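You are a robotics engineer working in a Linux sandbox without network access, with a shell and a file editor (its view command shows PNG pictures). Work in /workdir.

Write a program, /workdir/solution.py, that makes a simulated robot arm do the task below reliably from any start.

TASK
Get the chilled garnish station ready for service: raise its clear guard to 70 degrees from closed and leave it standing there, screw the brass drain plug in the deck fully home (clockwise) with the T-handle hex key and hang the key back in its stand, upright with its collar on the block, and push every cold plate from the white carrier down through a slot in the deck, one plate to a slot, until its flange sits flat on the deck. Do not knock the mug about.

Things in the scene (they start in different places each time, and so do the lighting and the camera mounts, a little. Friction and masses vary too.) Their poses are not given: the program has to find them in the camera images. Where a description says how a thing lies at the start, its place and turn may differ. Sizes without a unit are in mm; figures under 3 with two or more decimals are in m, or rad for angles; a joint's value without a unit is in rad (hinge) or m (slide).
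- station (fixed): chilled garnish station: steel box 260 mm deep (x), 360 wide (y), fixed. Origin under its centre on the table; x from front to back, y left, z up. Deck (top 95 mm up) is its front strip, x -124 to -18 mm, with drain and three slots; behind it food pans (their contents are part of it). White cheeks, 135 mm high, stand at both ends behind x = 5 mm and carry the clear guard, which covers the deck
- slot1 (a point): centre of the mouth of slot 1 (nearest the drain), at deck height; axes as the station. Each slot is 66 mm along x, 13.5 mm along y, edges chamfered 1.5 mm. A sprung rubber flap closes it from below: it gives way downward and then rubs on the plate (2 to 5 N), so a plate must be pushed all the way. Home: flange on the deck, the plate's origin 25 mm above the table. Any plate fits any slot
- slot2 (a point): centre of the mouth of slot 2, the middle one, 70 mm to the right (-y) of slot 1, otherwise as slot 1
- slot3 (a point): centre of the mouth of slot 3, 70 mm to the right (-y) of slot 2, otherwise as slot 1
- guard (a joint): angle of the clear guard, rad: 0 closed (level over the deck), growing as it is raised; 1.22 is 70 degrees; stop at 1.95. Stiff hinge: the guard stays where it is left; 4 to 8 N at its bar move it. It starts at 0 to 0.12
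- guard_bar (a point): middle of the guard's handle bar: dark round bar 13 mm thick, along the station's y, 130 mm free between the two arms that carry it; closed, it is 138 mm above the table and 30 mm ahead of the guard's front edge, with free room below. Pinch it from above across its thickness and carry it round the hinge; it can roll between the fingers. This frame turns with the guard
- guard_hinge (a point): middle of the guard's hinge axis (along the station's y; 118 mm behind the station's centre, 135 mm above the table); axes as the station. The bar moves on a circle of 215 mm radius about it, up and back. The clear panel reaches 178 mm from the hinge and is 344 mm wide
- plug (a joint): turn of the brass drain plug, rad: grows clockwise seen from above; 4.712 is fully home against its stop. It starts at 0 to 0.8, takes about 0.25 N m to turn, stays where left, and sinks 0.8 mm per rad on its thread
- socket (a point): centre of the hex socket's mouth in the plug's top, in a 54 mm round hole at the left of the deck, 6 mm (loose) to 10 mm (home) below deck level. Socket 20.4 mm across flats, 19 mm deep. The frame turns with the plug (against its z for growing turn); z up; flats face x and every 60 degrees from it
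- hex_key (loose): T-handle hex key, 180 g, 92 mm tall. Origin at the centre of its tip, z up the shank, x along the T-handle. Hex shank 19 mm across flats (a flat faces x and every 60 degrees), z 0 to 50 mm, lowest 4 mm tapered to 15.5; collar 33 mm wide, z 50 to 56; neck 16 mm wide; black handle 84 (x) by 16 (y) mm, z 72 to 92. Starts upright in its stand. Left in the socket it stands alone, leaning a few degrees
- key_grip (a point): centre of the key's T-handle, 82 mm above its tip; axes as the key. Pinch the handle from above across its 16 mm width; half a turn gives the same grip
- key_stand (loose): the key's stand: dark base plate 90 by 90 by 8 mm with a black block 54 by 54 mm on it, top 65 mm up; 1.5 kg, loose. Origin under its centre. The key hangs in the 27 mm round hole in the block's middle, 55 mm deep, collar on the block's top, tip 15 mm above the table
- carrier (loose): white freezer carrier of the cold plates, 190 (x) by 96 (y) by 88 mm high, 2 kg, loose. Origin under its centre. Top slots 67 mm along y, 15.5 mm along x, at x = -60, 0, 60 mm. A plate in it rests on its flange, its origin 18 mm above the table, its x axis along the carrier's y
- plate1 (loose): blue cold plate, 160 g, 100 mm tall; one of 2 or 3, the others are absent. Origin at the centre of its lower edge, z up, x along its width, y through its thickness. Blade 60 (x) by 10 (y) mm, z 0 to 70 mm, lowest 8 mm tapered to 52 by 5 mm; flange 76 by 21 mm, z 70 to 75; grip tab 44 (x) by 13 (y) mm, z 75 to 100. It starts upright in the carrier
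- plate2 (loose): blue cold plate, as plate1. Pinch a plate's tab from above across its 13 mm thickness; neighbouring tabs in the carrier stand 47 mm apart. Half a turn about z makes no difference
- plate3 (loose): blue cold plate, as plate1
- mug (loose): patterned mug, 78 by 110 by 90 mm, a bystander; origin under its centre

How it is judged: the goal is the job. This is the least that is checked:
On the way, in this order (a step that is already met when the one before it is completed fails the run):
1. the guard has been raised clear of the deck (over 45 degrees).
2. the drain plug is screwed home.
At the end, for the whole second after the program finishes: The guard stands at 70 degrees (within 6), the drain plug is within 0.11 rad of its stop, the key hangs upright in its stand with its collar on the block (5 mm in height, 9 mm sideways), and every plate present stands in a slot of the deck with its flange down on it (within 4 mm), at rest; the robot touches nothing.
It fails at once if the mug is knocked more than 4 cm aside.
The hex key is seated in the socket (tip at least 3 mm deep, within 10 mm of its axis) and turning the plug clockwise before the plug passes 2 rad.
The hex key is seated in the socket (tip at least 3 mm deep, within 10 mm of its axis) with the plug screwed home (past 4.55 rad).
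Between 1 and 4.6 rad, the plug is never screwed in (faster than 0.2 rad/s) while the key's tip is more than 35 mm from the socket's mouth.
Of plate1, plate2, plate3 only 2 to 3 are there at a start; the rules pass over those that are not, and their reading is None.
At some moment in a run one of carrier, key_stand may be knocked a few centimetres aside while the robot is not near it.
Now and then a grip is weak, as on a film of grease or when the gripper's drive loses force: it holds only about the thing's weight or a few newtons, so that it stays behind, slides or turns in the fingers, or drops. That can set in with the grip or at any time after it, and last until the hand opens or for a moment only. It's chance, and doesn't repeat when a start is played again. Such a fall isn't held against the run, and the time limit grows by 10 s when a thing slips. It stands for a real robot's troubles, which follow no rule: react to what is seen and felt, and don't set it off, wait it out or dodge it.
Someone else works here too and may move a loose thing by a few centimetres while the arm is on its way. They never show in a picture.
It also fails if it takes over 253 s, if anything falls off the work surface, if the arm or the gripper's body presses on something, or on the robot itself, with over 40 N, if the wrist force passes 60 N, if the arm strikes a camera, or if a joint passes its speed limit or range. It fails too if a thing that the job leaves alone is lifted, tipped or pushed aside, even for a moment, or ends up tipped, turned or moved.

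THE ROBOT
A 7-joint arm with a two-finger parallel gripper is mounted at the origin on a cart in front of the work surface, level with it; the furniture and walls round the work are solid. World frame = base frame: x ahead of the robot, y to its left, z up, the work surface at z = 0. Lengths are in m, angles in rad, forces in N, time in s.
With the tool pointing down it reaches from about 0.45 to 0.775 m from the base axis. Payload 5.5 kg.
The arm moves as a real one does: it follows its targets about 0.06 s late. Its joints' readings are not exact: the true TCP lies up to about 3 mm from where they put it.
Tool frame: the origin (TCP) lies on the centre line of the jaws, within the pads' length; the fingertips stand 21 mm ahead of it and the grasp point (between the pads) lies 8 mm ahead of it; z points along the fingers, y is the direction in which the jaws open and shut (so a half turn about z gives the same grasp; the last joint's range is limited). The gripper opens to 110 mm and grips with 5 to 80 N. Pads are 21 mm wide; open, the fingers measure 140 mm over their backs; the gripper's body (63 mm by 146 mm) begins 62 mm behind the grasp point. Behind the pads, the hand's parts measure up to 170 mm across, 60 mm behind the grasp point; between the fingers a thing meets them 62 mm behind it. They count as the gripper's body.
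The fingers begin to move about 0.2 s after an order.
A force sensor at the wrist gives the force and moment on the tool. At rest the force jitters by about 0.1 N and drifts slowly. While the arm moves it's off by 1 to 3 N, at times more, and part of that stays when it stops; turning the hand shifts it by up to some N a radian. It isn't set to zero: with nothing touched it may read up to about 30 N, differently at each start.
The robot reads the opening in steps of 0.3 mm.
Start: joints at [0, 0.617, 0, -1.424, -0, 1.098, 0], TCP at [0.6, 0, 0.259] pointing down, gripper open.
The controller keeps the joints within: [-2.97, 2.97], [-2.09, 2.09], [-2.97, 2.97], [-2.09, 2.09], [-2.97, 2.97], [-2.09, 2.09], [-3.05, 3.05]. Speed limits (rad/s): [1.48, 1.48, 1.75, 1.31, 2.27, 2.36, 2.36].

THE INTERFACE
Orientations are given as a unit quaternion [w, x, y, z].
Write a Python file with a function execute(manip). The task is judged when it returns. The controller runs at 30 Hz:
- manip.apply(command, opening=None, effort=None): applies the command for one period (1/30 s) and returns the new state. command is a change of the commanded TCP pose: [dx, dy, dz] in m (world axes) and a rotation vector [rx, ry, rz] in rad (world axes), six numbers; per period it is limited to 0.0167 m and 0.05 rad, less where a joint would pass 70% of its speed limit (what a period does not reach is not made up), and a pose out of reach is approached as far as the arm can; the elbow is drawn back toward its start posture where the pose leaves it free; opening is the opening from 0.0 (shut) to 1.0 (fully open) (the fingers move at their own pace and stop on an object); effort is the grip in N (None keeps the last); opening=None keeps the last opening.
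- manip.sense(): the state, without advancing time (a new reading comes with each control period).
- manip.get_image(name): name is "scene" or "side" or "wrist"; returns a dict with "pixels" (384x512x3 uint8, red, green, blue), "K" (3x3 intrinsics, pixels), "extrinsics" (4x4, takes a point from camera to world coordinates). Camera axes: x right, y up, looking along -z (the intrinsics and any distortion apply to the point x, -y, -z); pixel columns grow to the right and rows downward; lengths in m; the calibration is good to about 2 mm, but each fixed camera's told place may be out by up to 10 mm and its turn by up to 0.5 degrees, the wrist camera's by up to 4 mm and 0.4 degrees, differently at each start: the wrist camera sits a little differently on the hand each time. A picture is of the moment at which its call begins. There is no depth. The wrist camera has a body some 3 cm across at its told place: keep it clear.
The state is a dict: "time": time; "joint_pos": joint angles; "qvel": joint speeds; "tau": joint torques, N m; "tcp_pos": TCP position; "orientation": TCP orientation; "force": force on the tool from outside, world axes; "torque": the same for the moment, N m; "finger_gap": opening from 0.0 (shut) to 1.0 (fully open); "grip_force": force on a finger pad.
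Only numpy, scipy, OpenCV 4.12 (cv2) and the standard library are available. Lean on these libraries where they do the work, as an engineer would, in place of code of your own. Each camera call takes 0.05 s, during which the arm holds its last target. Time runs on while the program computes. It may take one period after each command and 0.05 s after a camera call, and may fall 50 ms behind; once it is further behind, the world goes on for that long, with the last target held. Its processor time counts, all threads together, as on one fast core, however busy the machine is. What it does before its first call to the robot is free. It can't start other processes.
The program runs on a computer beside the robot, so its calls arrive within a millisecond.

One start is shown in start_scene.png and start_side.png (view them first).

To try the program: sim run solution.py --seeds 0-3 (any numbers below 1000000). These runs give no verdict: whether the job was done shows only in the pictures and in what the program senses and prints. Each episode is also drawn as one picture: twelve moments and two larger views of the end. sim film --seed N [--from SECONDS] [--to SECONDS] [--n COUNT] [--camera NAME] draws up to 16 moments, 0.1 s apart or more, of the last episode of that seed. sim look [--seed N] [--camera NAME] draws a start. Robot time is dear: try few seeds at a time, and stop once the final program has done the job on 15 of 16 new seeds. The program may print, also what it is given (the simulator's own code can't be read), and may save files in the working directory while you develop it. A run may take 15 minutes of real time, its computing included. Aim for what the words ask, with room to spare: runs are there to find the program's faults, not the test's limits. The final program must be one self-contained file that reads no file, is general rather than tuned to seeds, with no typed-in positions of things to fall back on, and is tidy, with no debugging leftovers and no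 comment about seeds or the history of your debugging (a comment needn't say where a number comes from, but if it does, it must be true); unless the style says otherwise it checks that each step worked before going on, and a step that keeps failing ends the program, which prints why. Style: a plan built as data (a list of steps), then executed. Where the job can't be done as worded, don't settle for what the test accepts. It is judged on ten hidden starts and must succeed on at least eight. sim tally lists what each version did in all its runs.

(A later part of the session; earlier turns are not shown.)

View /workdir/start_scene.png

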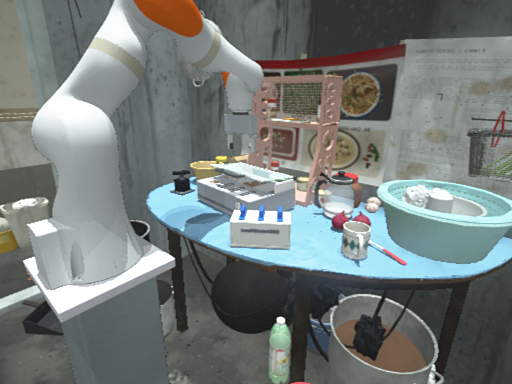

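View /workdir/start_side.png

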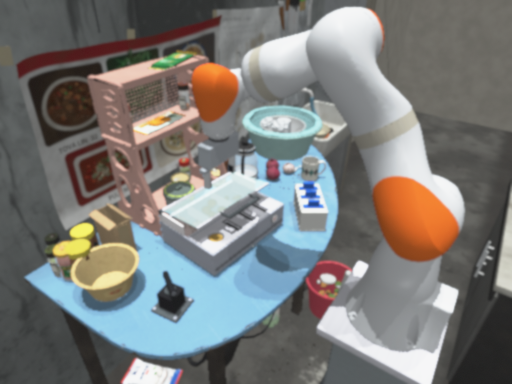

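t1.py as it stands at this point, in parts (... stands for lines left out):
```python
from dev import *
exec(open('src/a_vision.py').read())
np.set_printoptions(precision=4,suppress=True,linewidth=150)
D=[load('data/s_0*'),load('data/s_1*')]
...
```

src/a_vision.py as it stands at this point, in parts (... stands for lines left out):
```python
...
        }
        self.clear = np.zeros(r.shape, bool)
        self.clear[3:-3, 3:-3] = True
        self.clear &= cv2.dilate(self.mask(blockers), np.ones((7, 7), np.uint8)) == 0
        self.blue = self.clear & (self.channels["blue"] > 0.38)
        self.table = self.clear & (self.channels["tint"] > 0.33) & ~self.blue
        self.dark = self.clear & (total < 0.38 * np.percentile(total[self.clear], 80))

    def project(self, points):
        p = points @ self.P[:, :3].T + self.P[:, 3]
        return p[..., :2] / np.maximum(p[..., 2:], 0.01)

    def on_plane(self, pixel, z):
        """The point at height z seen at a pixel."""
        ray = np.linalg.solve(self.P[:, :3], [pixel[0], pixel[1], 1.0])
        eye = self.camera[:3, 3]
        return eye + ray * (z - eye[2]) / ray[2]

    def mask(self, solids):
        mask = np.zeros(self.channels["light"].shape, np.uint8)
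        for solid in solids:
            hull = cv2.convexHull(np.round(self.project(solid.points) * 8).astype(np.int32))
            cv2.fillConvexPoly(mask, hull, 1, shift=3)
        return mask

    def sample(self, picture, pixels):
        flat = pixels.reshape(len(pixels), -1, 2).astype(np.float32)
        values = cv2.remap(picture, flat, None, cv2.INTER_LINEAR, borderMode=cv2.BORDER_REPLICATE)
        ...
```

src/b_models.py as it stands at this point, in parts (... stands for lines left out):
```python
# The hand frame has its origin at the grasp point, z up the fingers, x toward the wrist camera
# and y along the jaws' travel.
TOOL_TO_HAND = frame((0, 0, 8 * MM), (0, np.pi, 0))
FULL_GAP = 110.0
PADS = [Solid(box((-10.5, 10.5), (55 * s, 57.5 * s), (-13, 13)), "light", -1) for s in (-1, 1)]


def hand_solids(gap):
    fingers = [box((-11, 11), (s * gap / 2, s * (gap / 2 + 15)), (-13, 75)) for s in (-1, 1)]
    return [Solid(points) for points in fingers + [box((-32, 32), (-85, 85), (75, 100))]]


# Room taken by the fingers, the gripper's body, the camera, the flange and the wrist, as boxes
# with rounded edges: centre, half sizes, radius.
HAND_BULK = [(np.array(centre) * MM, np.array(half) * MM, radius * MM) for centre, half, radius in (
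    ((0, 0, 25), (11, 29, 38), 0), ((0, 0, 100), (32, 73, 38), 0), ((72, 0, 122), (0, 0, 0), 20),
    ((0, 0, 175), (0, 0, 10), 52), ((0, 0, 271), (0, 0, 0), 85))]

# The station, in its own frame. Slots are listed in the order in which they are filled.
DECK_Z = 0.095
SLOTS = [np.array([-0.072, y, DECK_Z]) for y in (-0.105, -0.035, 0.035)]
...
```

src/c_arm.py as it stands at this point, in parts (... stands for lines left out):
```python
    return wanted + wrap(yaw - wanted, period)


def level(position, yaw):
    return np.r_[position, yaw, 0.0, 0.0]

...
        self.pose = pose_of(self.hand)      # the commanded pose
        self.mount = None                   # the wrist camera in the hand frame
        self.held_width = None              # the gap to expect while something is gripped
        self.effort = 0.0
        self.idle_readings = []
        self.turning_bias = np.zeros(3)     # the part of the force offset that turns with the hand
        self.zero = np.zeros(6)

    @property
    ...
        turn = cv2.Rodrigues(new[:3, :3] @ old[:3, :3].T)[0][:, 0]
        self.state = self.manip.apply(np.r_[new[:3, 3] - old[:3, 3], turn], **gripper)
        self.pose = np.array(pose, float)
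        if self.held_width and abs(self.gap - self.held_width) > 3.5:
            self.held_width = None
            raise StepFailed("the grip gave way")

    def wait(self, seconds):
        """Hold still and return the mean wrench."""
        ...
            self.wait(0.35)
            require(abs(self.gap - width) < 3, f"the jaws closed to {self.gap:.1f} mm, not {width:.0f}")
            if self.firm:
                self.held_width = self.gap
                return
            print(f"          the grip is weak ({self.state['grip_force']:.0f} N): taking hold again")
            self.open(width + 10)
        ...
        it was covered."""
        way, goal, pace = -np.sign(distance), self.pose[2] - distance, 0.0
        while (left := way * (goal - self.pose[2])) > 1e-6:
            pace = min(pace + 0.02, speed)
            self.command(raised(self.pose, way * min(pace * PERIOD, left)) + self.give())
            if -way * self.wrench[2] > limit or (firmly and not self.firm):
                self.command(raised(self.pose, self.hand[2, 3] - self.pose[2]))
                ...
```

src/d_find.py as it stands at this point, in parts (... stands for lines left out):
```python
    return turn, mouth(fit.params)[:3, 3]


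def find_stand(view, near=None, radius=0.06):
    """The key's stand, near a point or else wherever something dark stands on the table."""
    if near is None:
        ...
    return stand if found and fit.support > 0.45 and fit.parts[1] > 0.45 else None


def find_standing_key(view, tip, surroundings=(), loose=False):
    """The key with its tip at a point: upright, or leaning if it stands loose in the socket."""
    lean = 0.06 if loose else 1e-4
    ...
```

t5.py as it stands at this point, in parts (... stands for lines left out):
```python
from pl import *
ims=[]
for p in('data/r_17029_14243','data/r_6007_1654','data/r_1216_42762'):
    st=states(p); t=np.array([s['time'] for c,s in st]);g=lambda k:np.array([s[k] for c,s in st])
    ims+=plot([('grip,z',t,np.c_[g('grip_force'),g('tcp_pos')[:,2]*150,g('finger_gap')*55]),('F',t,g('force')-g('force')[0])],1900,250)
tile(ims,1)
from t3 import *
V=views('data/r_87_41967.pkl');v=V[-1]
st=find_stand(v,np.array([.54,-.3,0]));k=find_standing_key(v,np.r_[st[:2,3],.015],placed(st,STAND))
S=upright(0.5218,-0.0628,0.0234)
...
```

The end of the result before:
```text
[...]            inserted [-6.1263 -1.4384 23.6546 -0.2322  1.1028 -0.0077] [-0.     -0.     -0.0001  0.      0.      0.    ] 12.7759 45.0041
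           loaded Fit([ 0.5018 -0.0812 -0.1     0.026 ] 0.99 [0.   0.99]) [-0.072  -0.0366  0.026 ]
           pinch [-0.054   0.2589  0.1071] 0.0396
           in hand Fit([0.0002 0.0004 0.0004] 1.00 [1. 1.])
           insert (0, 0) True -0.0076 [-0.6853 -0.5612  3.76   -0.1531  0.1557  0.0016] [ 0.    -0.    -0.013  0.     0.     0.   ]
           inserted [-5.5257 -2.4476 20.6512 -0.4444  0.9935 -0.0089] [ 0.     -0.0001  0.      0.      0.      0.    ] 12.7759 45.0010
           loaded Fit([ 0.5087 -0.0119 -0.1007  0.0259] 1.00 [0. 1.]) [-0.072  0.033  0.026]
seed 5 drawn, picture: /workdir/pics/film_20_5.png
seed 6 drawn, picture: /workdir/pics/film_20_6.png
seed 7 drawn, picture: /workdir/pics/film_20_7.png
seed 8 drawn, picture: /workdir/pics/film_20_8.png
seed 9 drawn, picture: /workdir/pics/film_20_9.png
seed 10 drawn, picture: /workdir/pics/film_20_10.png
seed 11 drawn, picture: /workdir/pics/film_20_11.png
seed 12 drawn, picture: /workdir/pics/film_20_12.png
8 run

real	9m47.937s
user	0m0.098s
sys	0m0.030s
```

```bash
cd /workdir; cat > t5.py <<'E'
from pl import *
import re
ims=[]
for p in re.findall(r'data/r_\w+',open('log_a.txt').read()):
    st=states(p); t=np.array([s['time'] for c,s in st]);g=lambda k:np.array([s[k] for c,s in st])
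    q=g('joint_pos')[:,6];z=g('tcp_pos')[:,2];m=(t>30)&(t<60)&(z<.17)&(z>.15)&(np.gradient(q)>.005)&(g('grip_force')>20)
    ims.append(np.hstack(plot([('grip,z',t,np.c_[g('grip_force'),z*150,np.linalg.norm(g('force')-g('force')[0],axis=1)])],1400,220)+plot([('Mz',q[m],g('torque')[m,2])],550,220)))
tile(ims,1)
st=states('data/r_24099_53463');np.set_printoptions(precision=1,suppress=True)
for c,s in st:
    if 112.2<s['time']<113.7: print(round(s['time'],2),s['tcp_pos']*1e3,s['force']-st[0][1]['force'],round(s['finger_gap']*110,1),round(s['grip_force'],1))
E
python3 t5.py; grep -A8 "r_6098" log_a.txt; python3 mont.py data/r_6098_59447.pkl b.png;  python3 -c "
import cv2;a=cv2.imread('b.png');cv2.imwrite('b.png',a[:768])"
```

View /workdir/a.png

View /workdir/b.png

View /workdir/pics/film_20_8.png

```text
112.22 [494.5 306.5 152.6] [ 1.3 -1.6 -2. ] 12.8 45.0
112.25 [494.5 306.5 154.9] [ 1.1 -1.2 -1.5] 12.8 45.0
112.28 [494.5 306.5 157.3] [ 0.3 -1.2 -1.8] 12.8 45.0
112.32 [494.5 306.5 159.6] [ 0.1 -1.1 -1.9] 12.8 16.3
112.35 [494.6 306.6 161.4] [ 0.9 -1.2  5.6] 12.8 11.8
112.38 [494.8 306.7 161. ] [ 1.7 -0.8 -0.3] 12.8 10.9
112.42 [494.7 306.7 159.7] [ 1.5 -1.4 -1.6] 12.8 10.7
112.45 [494.6 306.6 158.3] [ 1.4 -0.9 -2.2] 12.8 45.0
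112.48 [494.5 306.6 156.9] [ 1.  -0.6 -1.4] 12.8 45.0
112.52 [494.5 306.6 155.5] [ 0.5 -0.5 -1.3] 12.8 45.0
112.55 [494.5 306.5 154.1] [ 0.9 -0.8 -1.2] 12.8 45.0
112.58 [494.5 306.5 152.8] [ 1.  -1.7 -0.9] 12.8 45.0
112.62 [494.5 306.5 151.5] [ 1.2 -1.5 -1.2] 12.8 45.0
112.65 [494.5 306.5 150.1] [ 0.8 -1.1 -1.5] 12.8 45.0
112.68 [494.5 306.5 148.8] [ 0.8 -0.9 -1.4] 12.8 45.0
112.72 [494.5 306.5 147.5] [ 1.3 -1.1 -1.4] 12.8 45.0
112.75 [494.5 306.5 146.1] [ 1.7 -0.5 -1.2] 12.8 45.0
112.78 [494.5 306.5 144.8] [ 1.2 -0.8 -1.4] 12.8 45.0
112.82 [494.5 306.5 143.5] [ 1.4 -0.7 -2.5] 12.8 45.0
112.85 [494.5 306.5 142.1] [ 1.2 -1.2 -1.8] 12.8 45.0
112.88 [494.5 306.5 140.8] [ 1.1 -1.1 -1.5] 12.8 45.0
112.92 [494.5 306.5 139.5] [ 0.9 -0.6 -1.5] 12.8 45.0
112.95 [494.5 306.5 138.1] [ 0.9 -0.2 -1.4] 12.8 45.0
112.98 [494.5 306.5 136.8] [ 1.  -0.8 -1.6] 12.8 45.0
113.02 [494.5 306.5 135.5] [ 0.9 -1.  -2.1] 12.8 45.0
113.05 [494.5 306.5 134.1] [ 0.8 -0.8 -1.7] 12.8 45.0
113.08 [494.5 306.5 132.8] [ 0.9 -0.9 -1.8] 12.8 45.0
113.12 [494.5 306.5 131.5] [ 1.4 -1.3 -2.4] 12.8 45.0
113.15 [494.5 306.5 130.1] [ 1.5 -0.5 -1.6] 12.8 45.0
113.18 [494.5 306.5 128.8] [ 1.5 -1.1 -1.3] 12.8 45.0
113.22 [494.5 306.5 127.5] [ 1.6 -1.6 -1.6] 12.8 45.0
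113.25 [494.5 306.5 126.1] [ 1.2 -0.8 -1.6] 12.8 45.0
113.28 [494.5 306.5 124.8] [ 1.1 -1.2 -1.7] 12.8 45.0
113.32 [494.5 306.5 123.5] [ 0.8 -1.1 -1.6] 12.8 45.0
113.35 [494.5 306.5 122.1] [ 0.7 -0.9 -1.7] 12.8 45.0
113.38 [494.5 306.6 120.8] [-5.2 -1.5 49.8] 12.8 45.0
113.42 [494.7 306.8 120.7] [-12.3  -8.   57.8] 12.8 45.2
113.45 [494.6 306.7 121. ] [-1.3 -2.3  8.7] 12.8 45.0
113.48 [494.6 306.7 121.1] [-0.3 -1.1  4.3] 12.8 45.0
113.52 [494.6 306.7 121.1] [-0.2 -1.   6.2] 12.8 45.0
113.55 [494.6 306.7 121.1] [-0.2 -1.1  7.1] 12.8 45.0
113.58 [494.6 306.7 121.1] [-0.4 -1.   7.4] 12.8 45.0
113.62 [494.6 306.7 121.1] [-0.3 -1.1  7.6] 12.8 45.0
113.65 [494.6 306.6 121. ] [ 1.1 -0.9 -0.1] 17.5 0.0
113.68 [494.6 306.6 120.9] [ 1.1 -0.9 -0.4] 22.8 0.0
    data/r_6098_59447
       0.0 s  done: calibrate the wrist camera
           station Fit([ 0.5717  0.0323  0.0816 -0.    ] 0.87 [0.91 0.76 0.78 0.86 0.   0.93])
       1.3 s  done: find the station
           stand []
           plate Fit([ 0.5122 -0.2889  0.2355  0.0156] 1.00 [0. 1.])
           plate Fit([ 0.5248 -0.3474  0.233   0.0163] 1.00 [0. 1.])
       6.8 s  failed to find the stand and the carrier: the key's stand is not to be seen
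           stand [Fit([ 0.5446  0.2935  1.0869 -0.    ] 0.87 [0.73 1.  ])]
```

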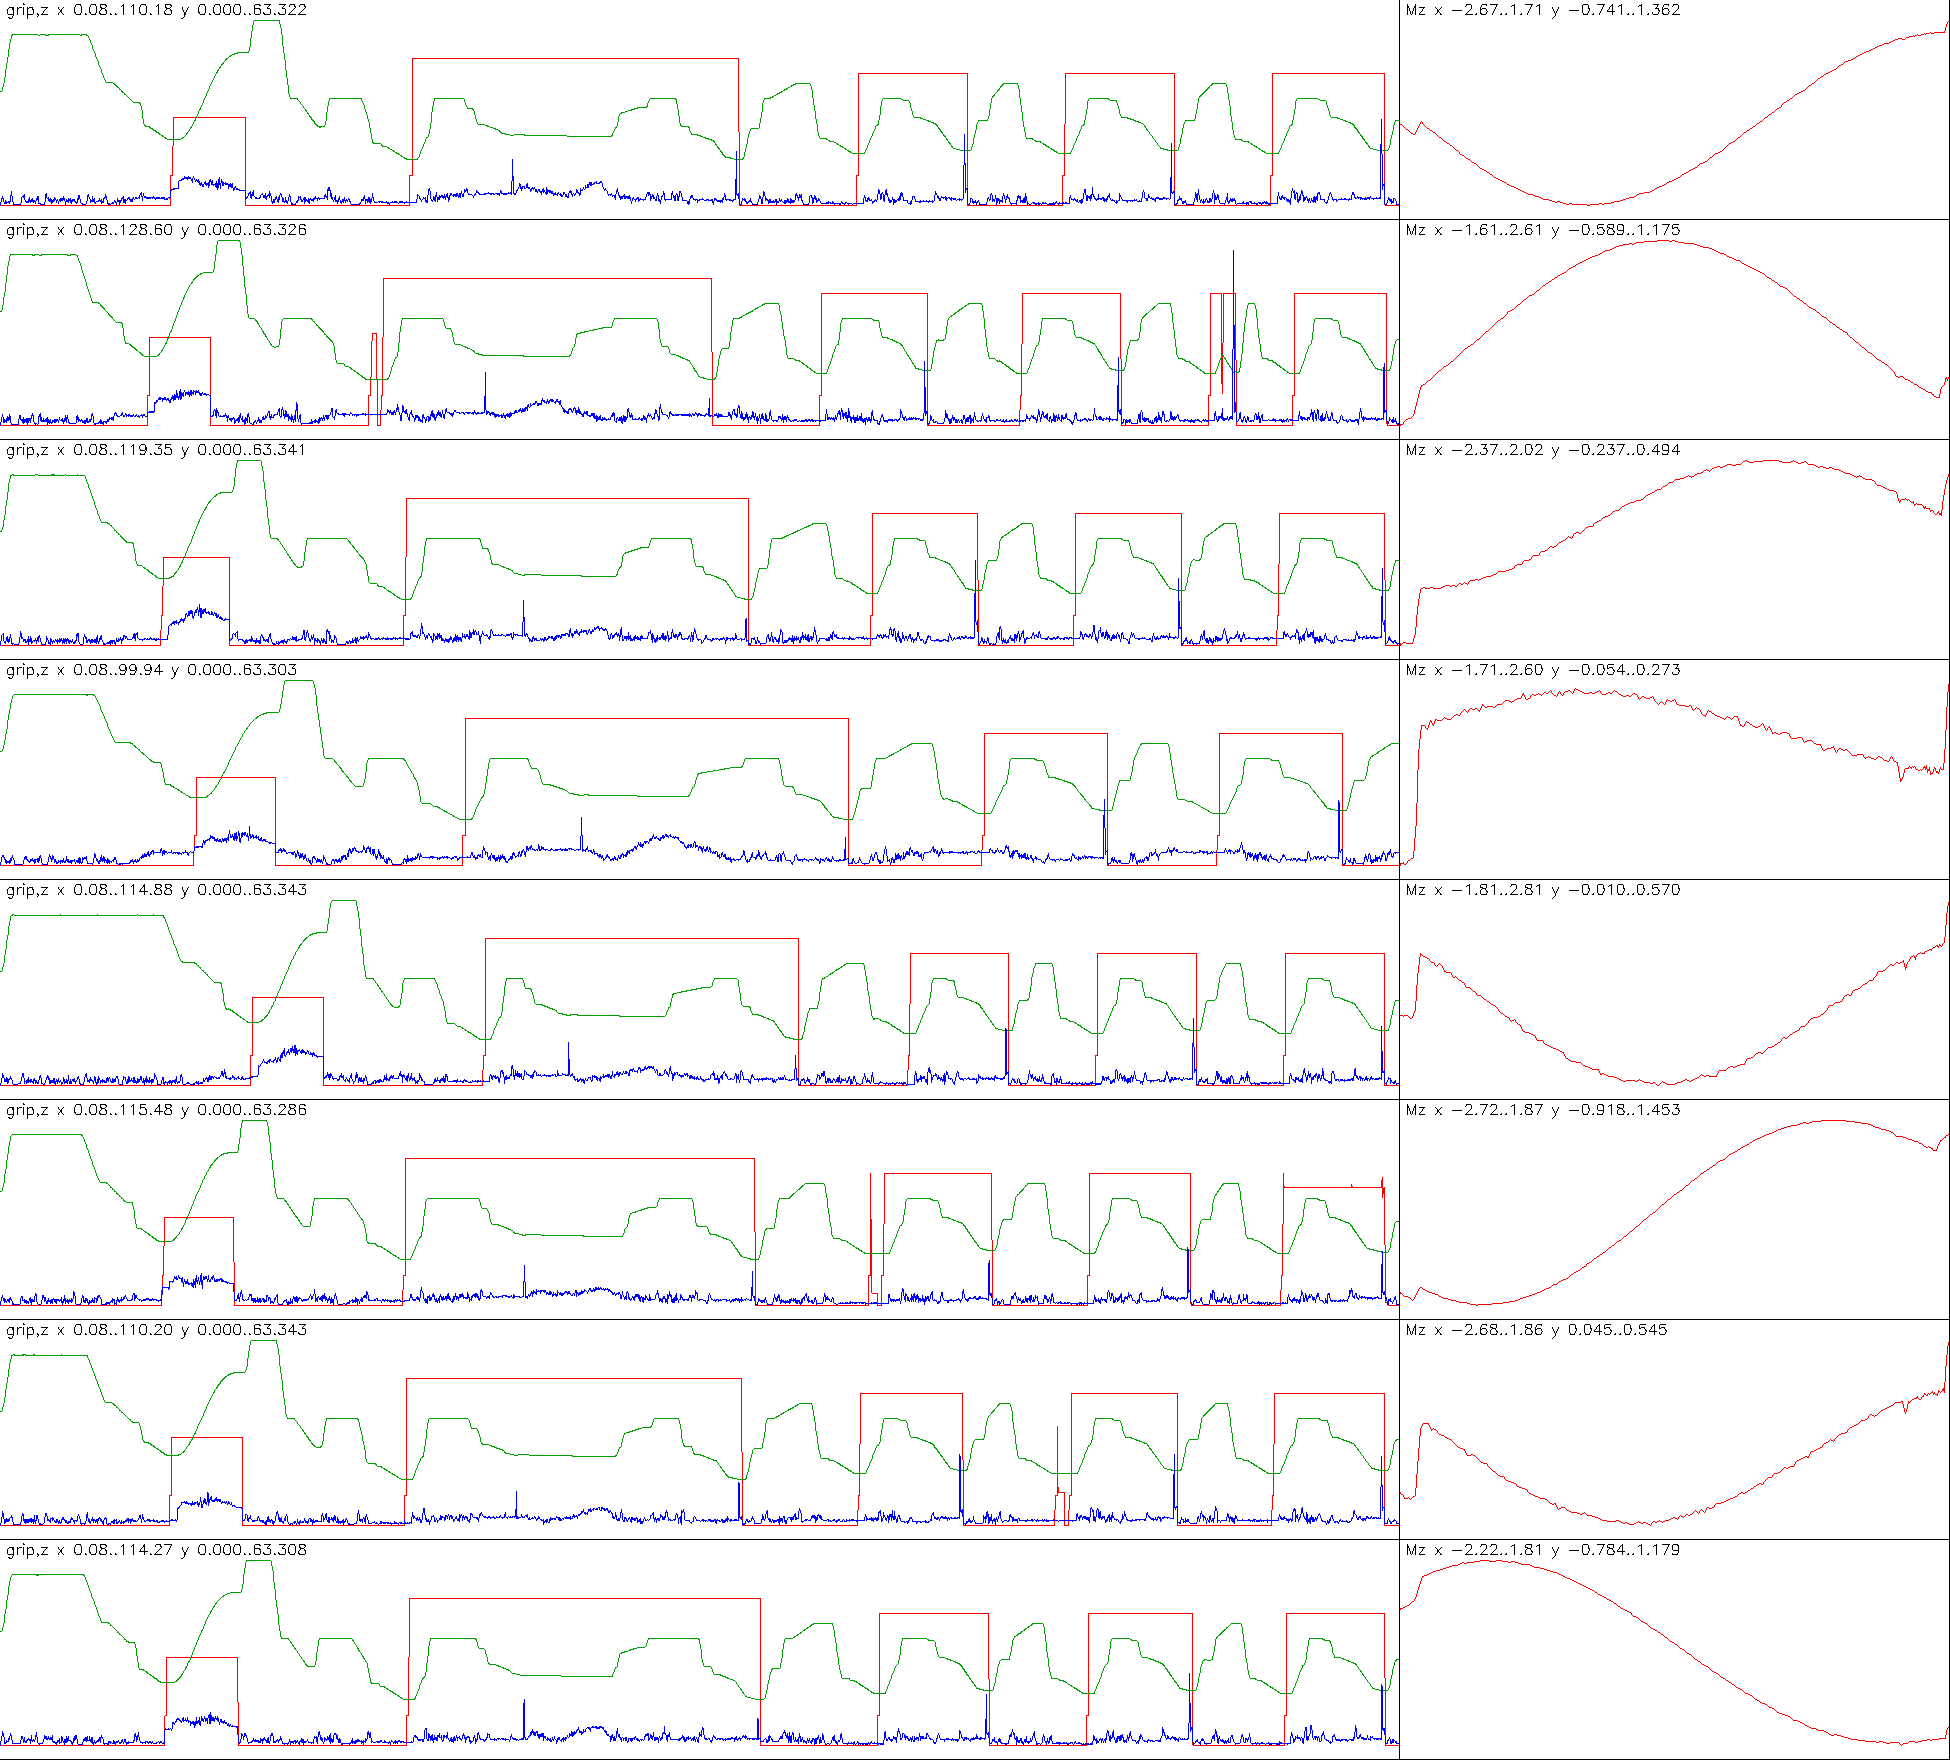

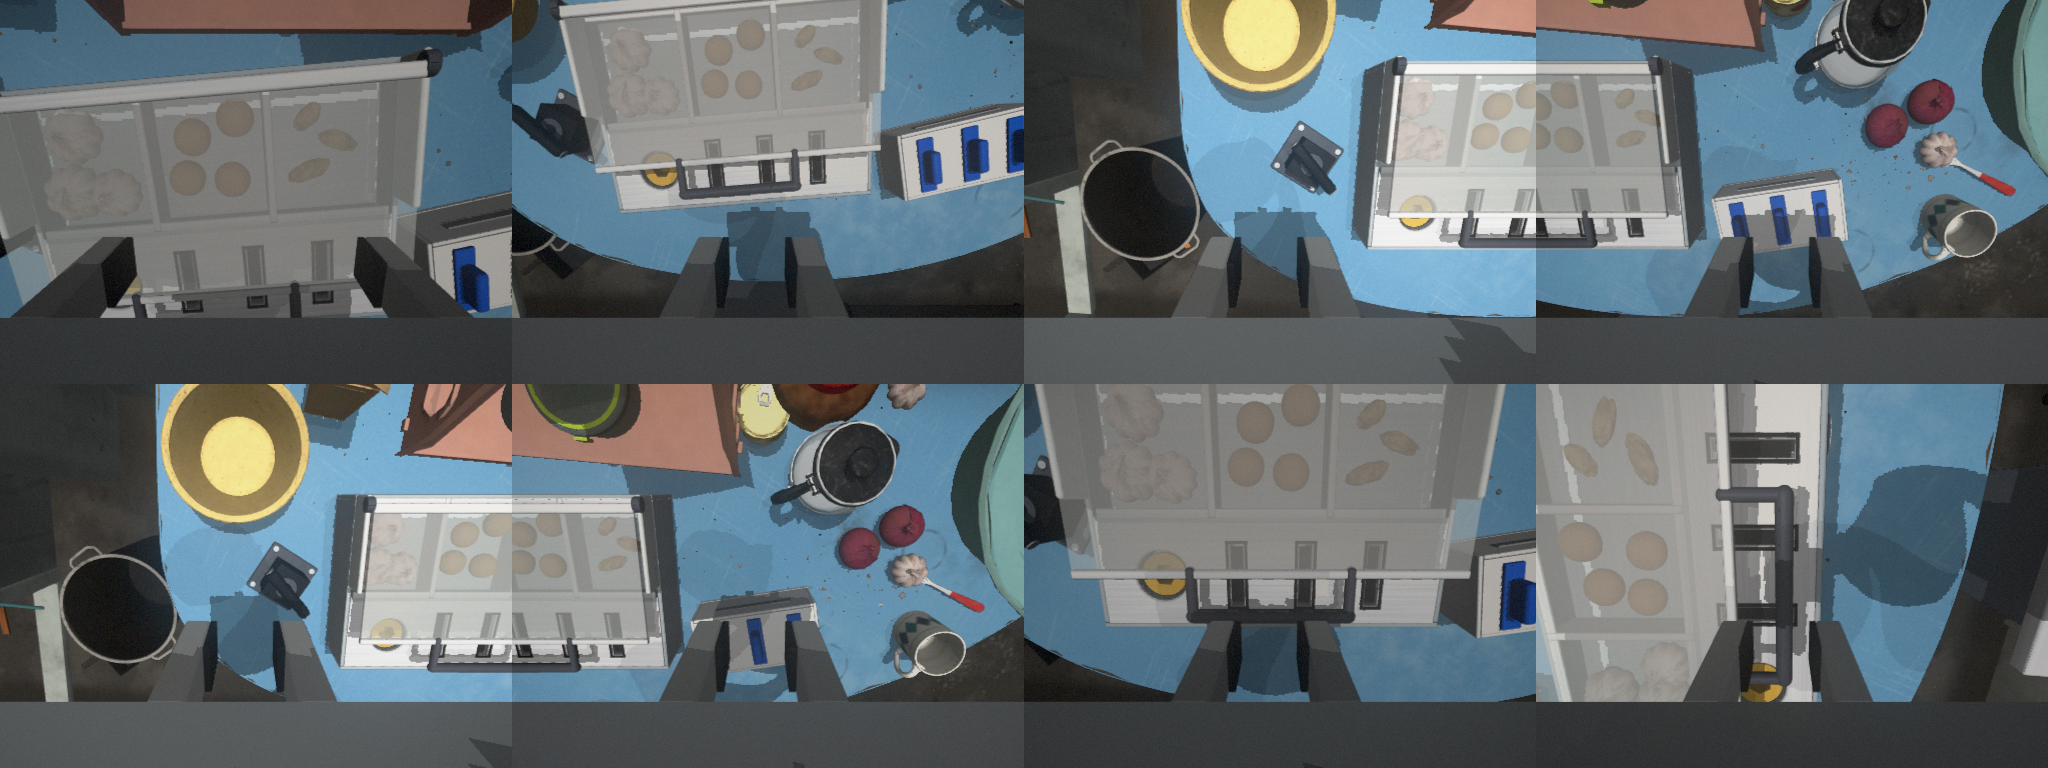

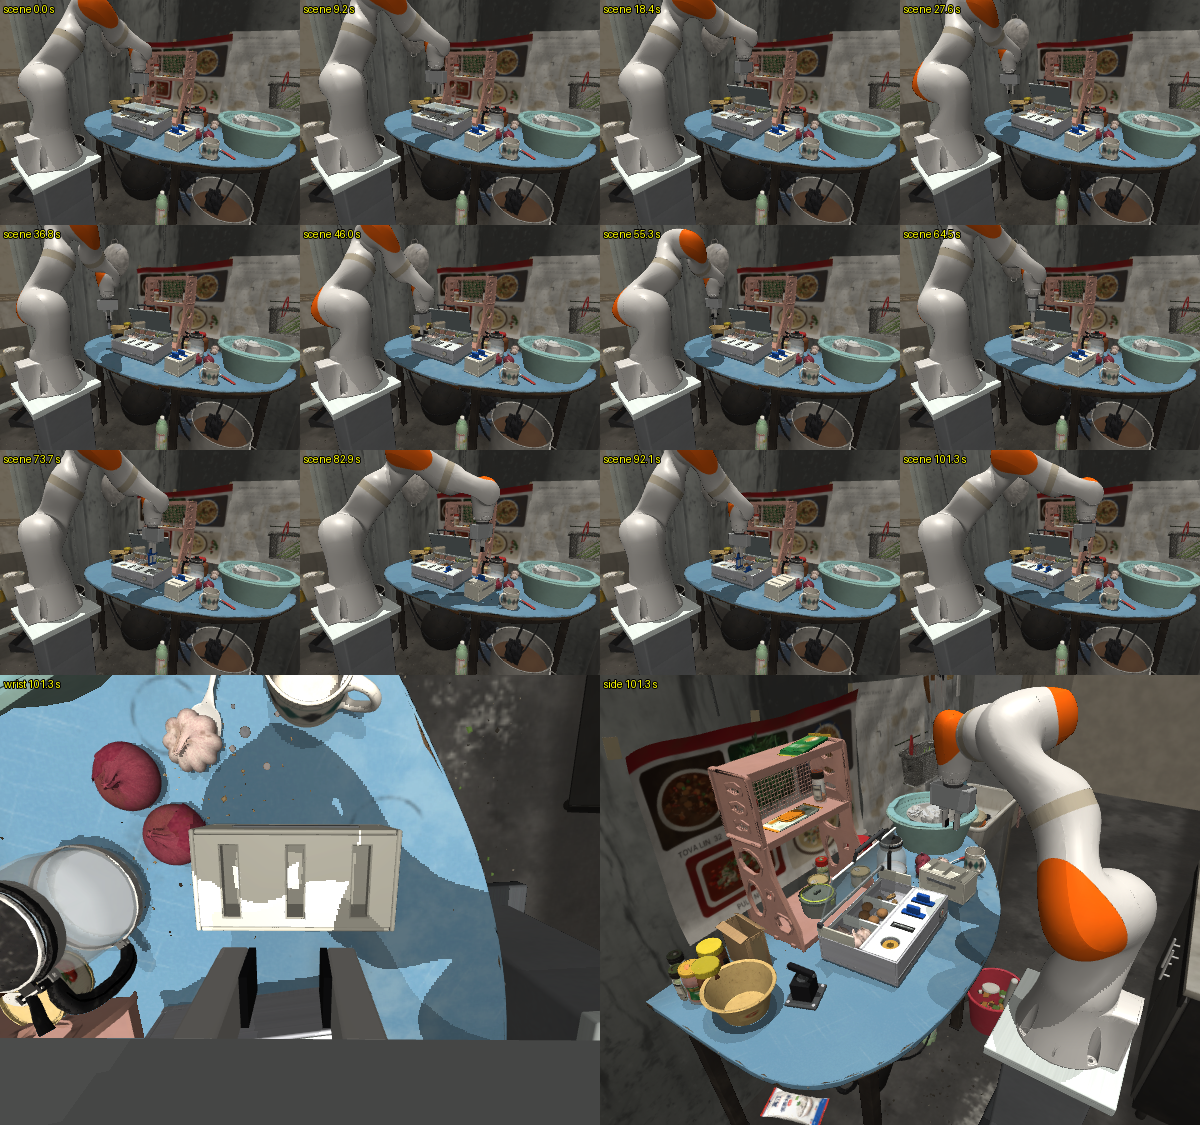

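```bash
cd /workdir; python3 - <<'E'
from ed import *
f='src/a_vision.py'
cut(f,'    def on_plane(','    def mask(','''    def on_plane(self, pixels, z):
        """The points at height z seen at some pixels."""
        rays = np.insert(np.asarray(pixels, float), 2, 1.0, axis=-1) @ np.linalg.inv(self.P[:, :3]).T
        eye = self.camera[:3, 3]
        return eye + rays * (z - eye[2]) / rays[..., 2:]

    def shows(self, mask, points):
        """Whether each point falls on a mask of this picture."""
        return self.sample(mask.astype(np.float32), self.project(points)) > 0.5

''')
sub(f,("self.dark = self.clear & (total < 0.38 * np.percentile(total[self.clear], 80))",
"self.dark = self.clear & (total < np.where(self.table, 0.33, 0.42) * np.percentile(total, 85))"),
('''    def mask(self, solids):
''','''    def mask(self, solids, margin=0):
'''),
('''shift=3)
        return mask
''','''shift=3)
        return cv2.dilate(mask, np.ones((2 * margin + 1,) * 2, np.uint8)) > 0
'''),
("self.clear &= cv2.dilate(self.mask(blockers), np.ones((7, 7), np.uint8)) == 0","self.clear &= ~self.mask(blockers, margin=3)"))

f='src/b_models.py'
cut(f,'# Room taken','# The station, in its own','''def hand_bulk(gap):
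    """Room taken by the fingers, the gripper's body, the camera, the flange and the wrist, as
    boxes with rounded edges: centre, half sizes, radius."""
    fingers = [((0, s * (gap / 2 + 7.5), 25), (10.5, 7.5, 38), 0) for s in (-1, 1)]
    rest = [((0, 0, 99), (32, max(73, gap / 2 + 30), 39), 0), ((72, 0, 122), (0, 0, 0), 20),
            ((0, 0, 175), (0, 0, 10), 52), (WRIST / MM, (0, 0, 0), 85)]
    return [(np.array(centre) * MM, np.array(half) * MM, r * MM) for centre, half, r in fingers + rest]


''')
sub(f,("FULL_GAP = 110.0\n","FULL_GAP = 110.0\nWRIST = np.array([0.0, 0.0, 0.271])\n"),
('''75, 100))]]


''','''75, 100))]]


'''))
open(f,'a').write('''
# A thing that may fall: its whole shape; the picture mask that shows it, and the height on its
# z axis of that patch's middle; where it can be pinched along its x axis, as (height, width),
# the first being the one to insert it by; and where on the deck (y) its tip can be laid down.
Loose = namedtuple("Loose", "name solids mask middle grips layby")
LOOSE_PLATE = Loose(
    "plate", PLATE + [Solid(np.vstack([box((-30, 30), (-5, 5), (8, 70)),
                                       box((-26, 26), (-2.5, 2.5), (0,))]), "blue", 1, True)],
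    "blue", 0.048, ((0.094, 44.0), (0.040, 60.0)), -0.012)
LOOSE_KEY = Loose(
    "key", [KEY_HANDLE._replace(merged=True)] + [
        Solid(prism(radius, zs, 12), "light", 0, True)
        for radius, zs in ((16, (50, 56)), (8, (56, 72)), (10.2, (1, 50)))],
    "dark", 0.082, ((0.082, 84.0),), -0.053)
''')

f='src/c_arm.py'
sub(f,("        self.effort = 0.0\n","        self.effort = 0.0\n        self.weakened = False               # whether the present grip has ever been weak\n        self.last_held = self.pose          # where the hand last had hold of something\n"),
('''        if self.held_width and abs(self.gap - self.held_width) > 3.5:
            self.held_width = None
            raise StepFailed("the grip gave way")
''','''        if self.held_width:
            self.last_held, self.weakened = self.pose, self.weakened or not self.firm
            if abs(self.gap - self.held_width) > 3.5:
                self.held_width = None
                raise StepFailed("the grip gave way")
'''),
("                self.held_width = self.gap\n","                self.held_width, self.weakened = self.gap, False\n"),
("            pace = min(pace + 0.02, speed)\n","""            # A thing that may have slid down in the pads lands sooner than expected.
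            unsure = way < 0 and self.held_width and self.weakened
            pace = min(pace + 0.02, speed, 0.012 if unsure else speed)
"""),
('''def level(position''','''def within_reach(pose):
    """Whether the elbow and the wrist's bend stay inside their ranges, with the elbow up."""
    hand, upper, fore = pose_matrix(pose), 0.42, 0.40
    reach = moved(hand, WRIST) - (0, 0, 0.36)
    span = np.linalg.norm(reach)
    if not 0.413 < span < 0.8:
        return False
    dip = np.arcsin(reach[2] / span) - np.arccos((fore ** 2 + span ** 2 - upper ** 2) / (2 * fore * span))
    forearm = np.r_[reach[:2] / np.linalg.norm(reach[:2]) * np.cos(dip), np.sin(dip)]
    return hand[2, 2] > 0.55 and 0.15 < np.arccos(-forearm @ hand[:3, 2]) < 2.0


def level(position'''))

f='src/d_find.py'
cut(f,'def find_stand(','def find_standing_key','''def find_stand(view, near, radius=0.06):
    """The key's stand, if it is within a distance of a point."""
    start = search_outline(view, STAND, near, radius, 0.005, np.arange(0, np.pi / 2, 0.1))
    stand, fit = fit_upright([view], STAND, start, z_spread=1e-5)
    LOG("stand", fit)
    return stand if fit.support > 0.5 and fit.parts[1] > 0.45 else None


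''')
open(f,'a').write('''

def find_fallen(views, thing, known):
    """The frame of a loose thing that lies or leans anywhere in two views, or None. `known` are
    solids that look like it but are accounted for."""
    first, second = views
    masks = [getattr(view, thing.mask) & ~view.mask(known, margin=2) for view in views]
    heights, best = np.arange(0.0, 0.19, 0.005), (0.45, None)
    others = [Solid(s.points, merged=True) for s in known]
    for _, patch in first.blobs(masks[0], 0.05, 500):
        pixels = np.argwhere(patch)[::4, ::-1]
        overlap = np.array([second.shows(masks[1], first.on_plane(pixels, z)).mean() for z in heights])
        z = heights[overlap > 0.97 * overlap.max() - 1e-9].mean()
        points = first.on_plane(pixels, z)
        if overlap.max() < 0.6 or np.ptp(points[:, :2], axis=0).max() > 0.15:
            continue
        for rise in np.radians((0, 30, -30, 60, 85)):
            pivot = frame((0, 0, -thing.middle))
            lying = frame((0, 0, z), (np.pi / 2 - rise, 0, 0))
            start = upright(*search_outline(first, placed(lying @ pivot, thing.solids), points.mean(0),
                                            0.024, 0.004, np.arange(0, 2 * np.pi, 0.13))) @ lying

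            def pose(p, start=start, pivot=pivot):
                return start @ frame(p[:3], p[3:]) @ pivot

            fit = fit_outline(views, lambda p: placed(pose(p), thing.solids) + others, np.zeros(6),
                              [0.012] * 3 + [0.25] * 3, reaches=(9, 7, 5, 3, 2))
            found = pose(fit.params)
            score = fit.support * first.mask(placed(found, thing.solids), margin=2)[patch].mean()
            LOG("fallen", round(z, 3), round(rise, 1), score, fit.support, found[:3, 3], found[:3, 2], found[2, 0])
            if score > best[0]:
                best = (score, found)
    return best[1]


def find_obstacles(views, centre, fallen):
    """Points round a centre where something other than the fallen solids may stand."""
    ticks = np.arange(-0.2, 0.201, 0.008)
    grid = np.array([(centre[0] + dx, centre[1] + dy) for dx in ticks for dy in ticks])
    layers = []
    for z, masks in ((0.088, [v.clear & ~v.table for v in views]), (0.12, [v.blue for v in views])):
        points = np.insert(grid, 2, z, axis=1)
        filled = [v.shows(mask & ~v.mask(fallen, margin=4), points) for v, mask in zip(views, masks)]
        hidden = [~v.shows(v.clear, points) for v in views]
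        layers.append(points[np.any(filled, axis=0) & np.all(np.logical_or(filled, hidden), axis=0)])
    return np.vstack(layers)
''')

f='src/e_job.py'
cut(f,'    def clearance(','    def travel(','''    def clearance(self, pose, gap=READY_GAP, obstacles=()):
        """Least distance from the hand, as it rises from a pose, to the guard, the cheeks and
        any further points."""
        edges = np.vstack([moved(self.station, STATION_EDGES), *obstacles])
        points = np.vstack([moved(np.linalg.inv(pose_matrix(raised(pose, dz))), edges)
                            for dz in (0.0, 0.04, 0.08, 0.12)])
        outside = [(np.abs(points - centre) - half, radius) for centre, half, radius in hand_bulk(gap)]
        return min((np.linalg.norm(np.maximum(d, 0), axis=1) + np.minimum(d.max(1), 0)).min() - radius
                   for d, radius in outside)

    def hand_for(self, thing, grasp, twins=2):
        """The hand pose for a thing's frame and its place in the hand. Of the equivalent turns
        about the thing's z axis, one with room round the hand and little twist of the wrist."""
        def cost(pose):
            return (twist_of(pose) + 100 * (twist_of(pose) > 2.7) + 200 * (not within_reach(pose))
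                    - 500 * min(self.clearance(pose), 0.02))

        return min((pose_of(thing @ upright(0, 0, 2 * np.pi * k / twins) @ np.linalg.inv(grasp))
                    for k in range(twins)), key=cost)

''')
sub('src/c_arm.py',('def within_reach','''def twist_of(pose):
    """About how far the last joint is from its middle."""
    return abs(pose[3] - np.arctan2(pose[1], pose[0]))


def within_reach'''))
sub(f,('''        way = [start + (goal - start) * share for share in along / along[-1]]
        for k, (pose, spot) in enumerate(zip(way, spots)):
            pose[:3] = *spot, max(height, start[2] if k < len(legs[0]) else goal[2])
        self.arm.move(*way, goal)
''','''        tops = [max(height, end[2]) for end, leg in zip((start, goal), legs) for _ in leg]
        way = [level((*spot, top), start[3] + (goal[3] - start[3]) * share)
               for spot, top, share in zip(spots, tops, along / along[-1])]
        self.arm.move(raised(start, tops[0] - start[2]), *way, raised(goal, tops[-1] - goal[2]), goal)
'''),
('"""Rise, go round the front of the guard and come down to a pose."""','"""Rise, go round the front of the guard with the hand level, and come down to a pose."""'),
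('''            arm.slide(arm.pose[2] - bottom, 0.04, 5.0)
            arm.open(READY_GAP)
''','''            arm.slide(arm.pose[2] - bottom, 0.012, 5.0)
            arm.open(arm.gap + 12)
'''),
('''        """Look at the held thing and allow for any slip; returns the picture."""
        view = self.arm.look()
        self.grasp = find_in_hand(view, self.arm.hand, solids, self.grasp)
''','''        """Look at the held thing and allow for any slip."""
        self.grasp = find_in_hand(self.arm.look(), self.arm.hand, solids, self.grasp)
'''),
("- 0.005, 0.04, push)","- 0.005, 0.03, push)"),
('''        self.arm.open(self.arm.gap + READY_GAP - KEY_WIDTH)
        self.arm.move(raised(self.arm.pose, 0.02), raised(self.arm.pose, 0.07), speed=0.15)
''','''        arm = self.arm
        arm.open(min(arm.gap + 12, FULL_GAP))
        above = raised(arm.pose, 0.07)
        arm.move(above, level(above[:3], above[3]), speed=0.15)

    def pick_up_fallen(self, thing, known):
        """Find a thing that has left the hand and take it by a grip that it can be inserted with.
        Where there is no room for that, first carry it to the deck and lay it down there."""
        for _ in range(3):
            if self.pinch_fallen(thing, known):
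                return
            layby = self.station @ frame((DRAIN[0] - 0.004, thing.layby, DECK_Z + 0.006), (-1.5, 0, 0))
            pose = self.hand_for(layby, self.grasp)
            self.travel(raised(pose, 0.035))
            self.arm.slide(0.05, 0.011, 5.0)
            self.let_go()
        raise StepFailed(f"the fallen {thing.name} cannot be stood up")

    def pinch_fallen(self, thing, known):
        """Pinch a fallen thing across its width; returns whether it can be inserted like that."""
        arm, views = self.arm, []
        x, y, _ = self.local(arm.last_held)
        x, y = (x - 0.04, self.flank(x, y)) if abs(y) > 0.19 else (LANE_X - 0.02, y)
        for shift in (0.0, 0.07):
            self.travel(self.over(x, y + np.sign(y) * shift, (0.28, 0.36)[self.attempt % 2]))
            arm.open(FULL_GAP)
            views.append(arm.look())
        fallen = find_fallen(views, thing, known)
        require(fallen is not None, f"the {thing.name} is not to be seen")
        obstacles = [find_obstacles(views, fallen[:3, 3], placed(fallen, thing.solids))]
        options = []
        for (height, width), side, angle in itertools.product(thing.grips, (-1, 1), range(-140, 141, 10)):
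            pose = pose_of(fallen @ upright(0, 0, side * np.pi / 2, height) @ frame(rotvec=(0, np.radians(angle), 0)))
            if within_reach(pose) and twist_of(pose) < 2.6 and max(abs(pose[4]) - 0.9, abs(pose[5]) - 0.5) < 0:
                room = self.clearance(raised(pose, 0.006), width + 20, obstacles)
                direct = height == thing.grips[0][0] and abs(angle) <= 40
                merit = direct + 60 * min(room, 0.012) - 0.3 * abs(pose[4]) - 0.1 * twist_of(pose) - 0.1 * pose[4]
                options += [(merit, pose, width, direct, room)] * bool(room > 0)
        require(options, f"the fallen {thing.name} lies where the hand cannot get at it")
        _, pose, width, direct, room = max(options, key=lambda option: option[0])
        LOG("option", len(options), pose, width, direct, room)
        arm.open(width + 20, wait=False)
        self.travel(raised(pose, 0.045))
        arm.tare()
        if not arm.slide(0.045, 0.011, 5.0):
            require(arm.pose[2] < pose[2] + 0.013, "a finger landed on something")
            arm.slide(-0.001, 0.02, 20.0)
        LOG("down", arm.pose - pose)
        arm.grip(width, 60.0)
        self.grasp = np.linalg.inv(pose_matrix(pose)) @ frame((0, 0, pose[2] - arm.pose[2])) @ fallen
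        self.draw_out(0.07)
        return direct
'''),
('''            self.arm.move(self.over((0.0, 0.06, -0.06)[self.attempt % 3], 0.32 * side, SURVEY_Z))
            view = self.arm.look()
            if not self.stored_plates(view):
                stand = find_stand(view)
''','''            pose = self.over((0.0, -0.08, 0.06)[self.attempt % 3], 0.32 * side, SURVEY_Z)
            self.arm.move(pose)
            view = self.arm.look()
            if not self.stored_plates(view):
                stand = find_stand(view, pose, 0.2)
'''),
('''                    history.append((turned, arm.wrench[5]))
                    earlier = np.median([moment for at, moment in history if at > turned - 0.2])
                    self.stop_felt = arm.wrench[5] > earlier + 0.13
''','''                    history.append((turned, arm.wrench[5]))
                earlier = [(at, moment) for at, moment in history if 0.08 < turned - at < 0.3]
                if len(earlier) > 5:
                    trend = np.polyval(np.polyfit(*zip(*earlier), 1), turned)
                    self.stop_felt = arm.wrench[5] > trend + 0.12
'''),
('''    def fetch_key(self):
        """Have the key in the hand and clear of its holder, taking it from wherever it is."""
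''','''    def fetch_key(self):
        """Have the key in the hand and clear of its holder, taking it from wherever it is."""
'''),
('''            require(key is not None, "the key is not to be seen")
''','''            if key is None:
                self.pick_up_fallen(LOOSE_KEY, placed(self.stand, STAND[:1]) + placed(self.station, SLOT_RIMS))
                return
'''),
('''        self.fetch_key()
        if not self.plug_seen:''','''        self.fetch_key()
        if self.held_across():
            self.hang_key()
            self.fetch_key()
        if not self.plug_seen:'''),
('''    def check_grasp(self, solids):
        """Look at the held thing and allow for any slip."""
''','''    def held_across(self):
        """Whether the held thing is pinched across its width, as after a fall."""
        return abs(self.grasp[1, 0]) > 0.7

    def check_grasp(self, thing, usual_solids):
        """Look at the held thing and allow for any slip."""
        solids = thing.solids if self.held_across() else usual_solids
'''),
("self.check_grasp([KEY_END_CAP] + KEY)","self.check_grasp(LOOSE_KEY, [KEY_END_CAP] + KEY)"),
("self.check_grasp(PLATE)","self.check_grasp(LOOSE_PLATE, PLATE)"),
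('''        self.insert(pose_of(upright(*self.stand[:2, 3], pose[3], KEY_HUNG_Z) @ np.linalg.inv(self.grasp)),
                    depth, 8.0)
''','''        hung = upright(*self.stand[:2, 3], yaw_of(arm.hand @ self.grasp), KEY_HUNG_Z)
        self.insert(pose_of(hung @ np.linalg.inv(self.grasp)), depth, 8.0)
'''),
('''            require(plates, "a plate is missing")
            grasp = np.linalg.inv(PLATE_GRIP)
            plate = max(plates, key=lambda p: self.clearance(self.hand_for(p, grasp)))
            self.pinch(self.nearest_stored_plate, plate, PLATE_GRIP, PLATE_WIDTH, 45.0)
            self.draw_out(0.065)
        slot = self.station @ frame((*SLOTS[number][:2], PLATE_HOME_Z))
''','''            if number + len(plates) < self.plate_count:
                standing = plates + [self.slot(n) for n in range(number)]
                self.pick_up_fallen(LOOSE_PLATE, [s for p in standing for s in placed(p, PLATE)])
            else:
                grasp = np.linalg.inv(PLATE_GRIP)
                plate = max(plates, key=lambda p: self.clearance(self.hand_for(p, grasp)))
                self.pinch(self.nearest_stored_plate, plate, PLATE_GRIP, PLATE_WIDTH, 45.0)
                self.draw_out(0.065)
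        slot = self.slot(number)
'''),
('''    def load_plate(''','''    def slot(self, number):
        """The frame of a plate that is home in a slot."""
        return self.station @ frame((*SLOTS[number][:2], PLATE_HOME_Z))

    def load_plate('''),
('''for n in range(len(SLOTS))],
''','''for n in range(len(SLOTS))],
    Step("see that the guard still stands right", Job.raise_guard),
'''))
E
sh mk.sh; cat > t4.py <<'E'
from t3 import *
import re
for p in re.findall(r'data/r_\w+',open('log_a.txt').read())+['data/r_17029_14243','data/r_6007_1654','data/r_87_41967','data/r_1216_42762']:
    V=views(p+'.pkl');print(p)
    for v in V[2:4]: find_stand(v,v.hand[:3,3],.2)
E
python3 t4.py
```

```text
data/r_22044_26290
       stand Fit([ 0.4357  0.2795  0.0984 -0.    ] 0.96 [0.94 0.98])
       stand Fit([ 0.5192 -0.3491  1.2723 -0.    ] 0.34 [0.14 0.49])
data/r_24099_53463
       stand Fit([0.4917 0.3082 0.8378 0.    ] 0.43 [0.37 0.46])
       stand Fit([ 0.603  -0.2843  0.2767 -0.    ] 0.83 [0.67 0.95])
data/r_17052_5162
       stand Fit([0.5479 0.3834 0.38   0.    ] 0.39 [0.24 0.5 ])
       stand Fit([ 0.5897 -0.3406  1.4557 -0.    ] 0.89 [0.81 0.95])
data/r_1002_5404
       stand Fit([ 0.6181  0.2099  0.3769 -0.    ] 0.91 [0.85 0.96])
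       stand Fit([ 0.4415 -0.3803 -0.0386  0.    ] 0.41 [0.24 0.6 ])
data/r_6098_59447
       stand Fit([ 0.5446  0.2933  1.0875 -0.    ] 0.80 [0.57 0.96])
       stand Fit([ 0.5197 -0.301   0.2274 -0.    ] 0.31 [0.3  0.32])
data/r_32061_16515
       stand Fit([0.8386 0.2524 1.4575 0.    ] 0.29 [0.  0.5])
       stand Fit([ 0.4329 -0.4132  0.95   -0.    ] 0.97 [0.94 1.  ])
data/r_9146_55828
       stand Fit([ 0.4704  0.2552  1.3706 -0.    ] 0.98 [0.95 1.  ])
       stand Fit([ 0.492  -0.3758  0.3134  0.    ] 0.39 [0.22 0.51])
data/r_24072_11985
       stand Fit([0.4486 0.2848 0.0352 0.    ] 0.32 [0.22 0.46])
       stand Fit([ 0.606  -0.3071  1.1462 -0.    ] 0.91 [0.83 0.96])
data/r_17029_14243
       stand Fit([ 0.6289  0.1891  1.2178 -0.    ] 0.30 [0.03 0.49])
       stand Fit([ 0.5308 -0.45    0.55    0.    ] 0.94 [0.9  0.98])
data/r_6007_1654
       stand Fit([0.4453 0.2346 0.3784 0.    ] 0.40 [0.48 0.33])
       stand Fit([ 0.482  -0.3752  1.0432 -0.    ] 0.93 [0.84 1.  ])
data/r_87_41967
       stand Fit([ 0.4675  0.3158  1.128  -0.    ] 0.44 [0.47 0.41])
       stand Fit([ 0.5438 -0.3148  1.2714 -0.    ] 0.88 [0.77 0.96])
data/r_1216_42762
       stand Fit([0.5305 0.2787 0.5852 0.    ] 0.33 [0.32 0.35])
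       stand Fit([ 0.6264 -0.3295  0.1026 -0.    ] 0.81 [0.55 0.99])
```

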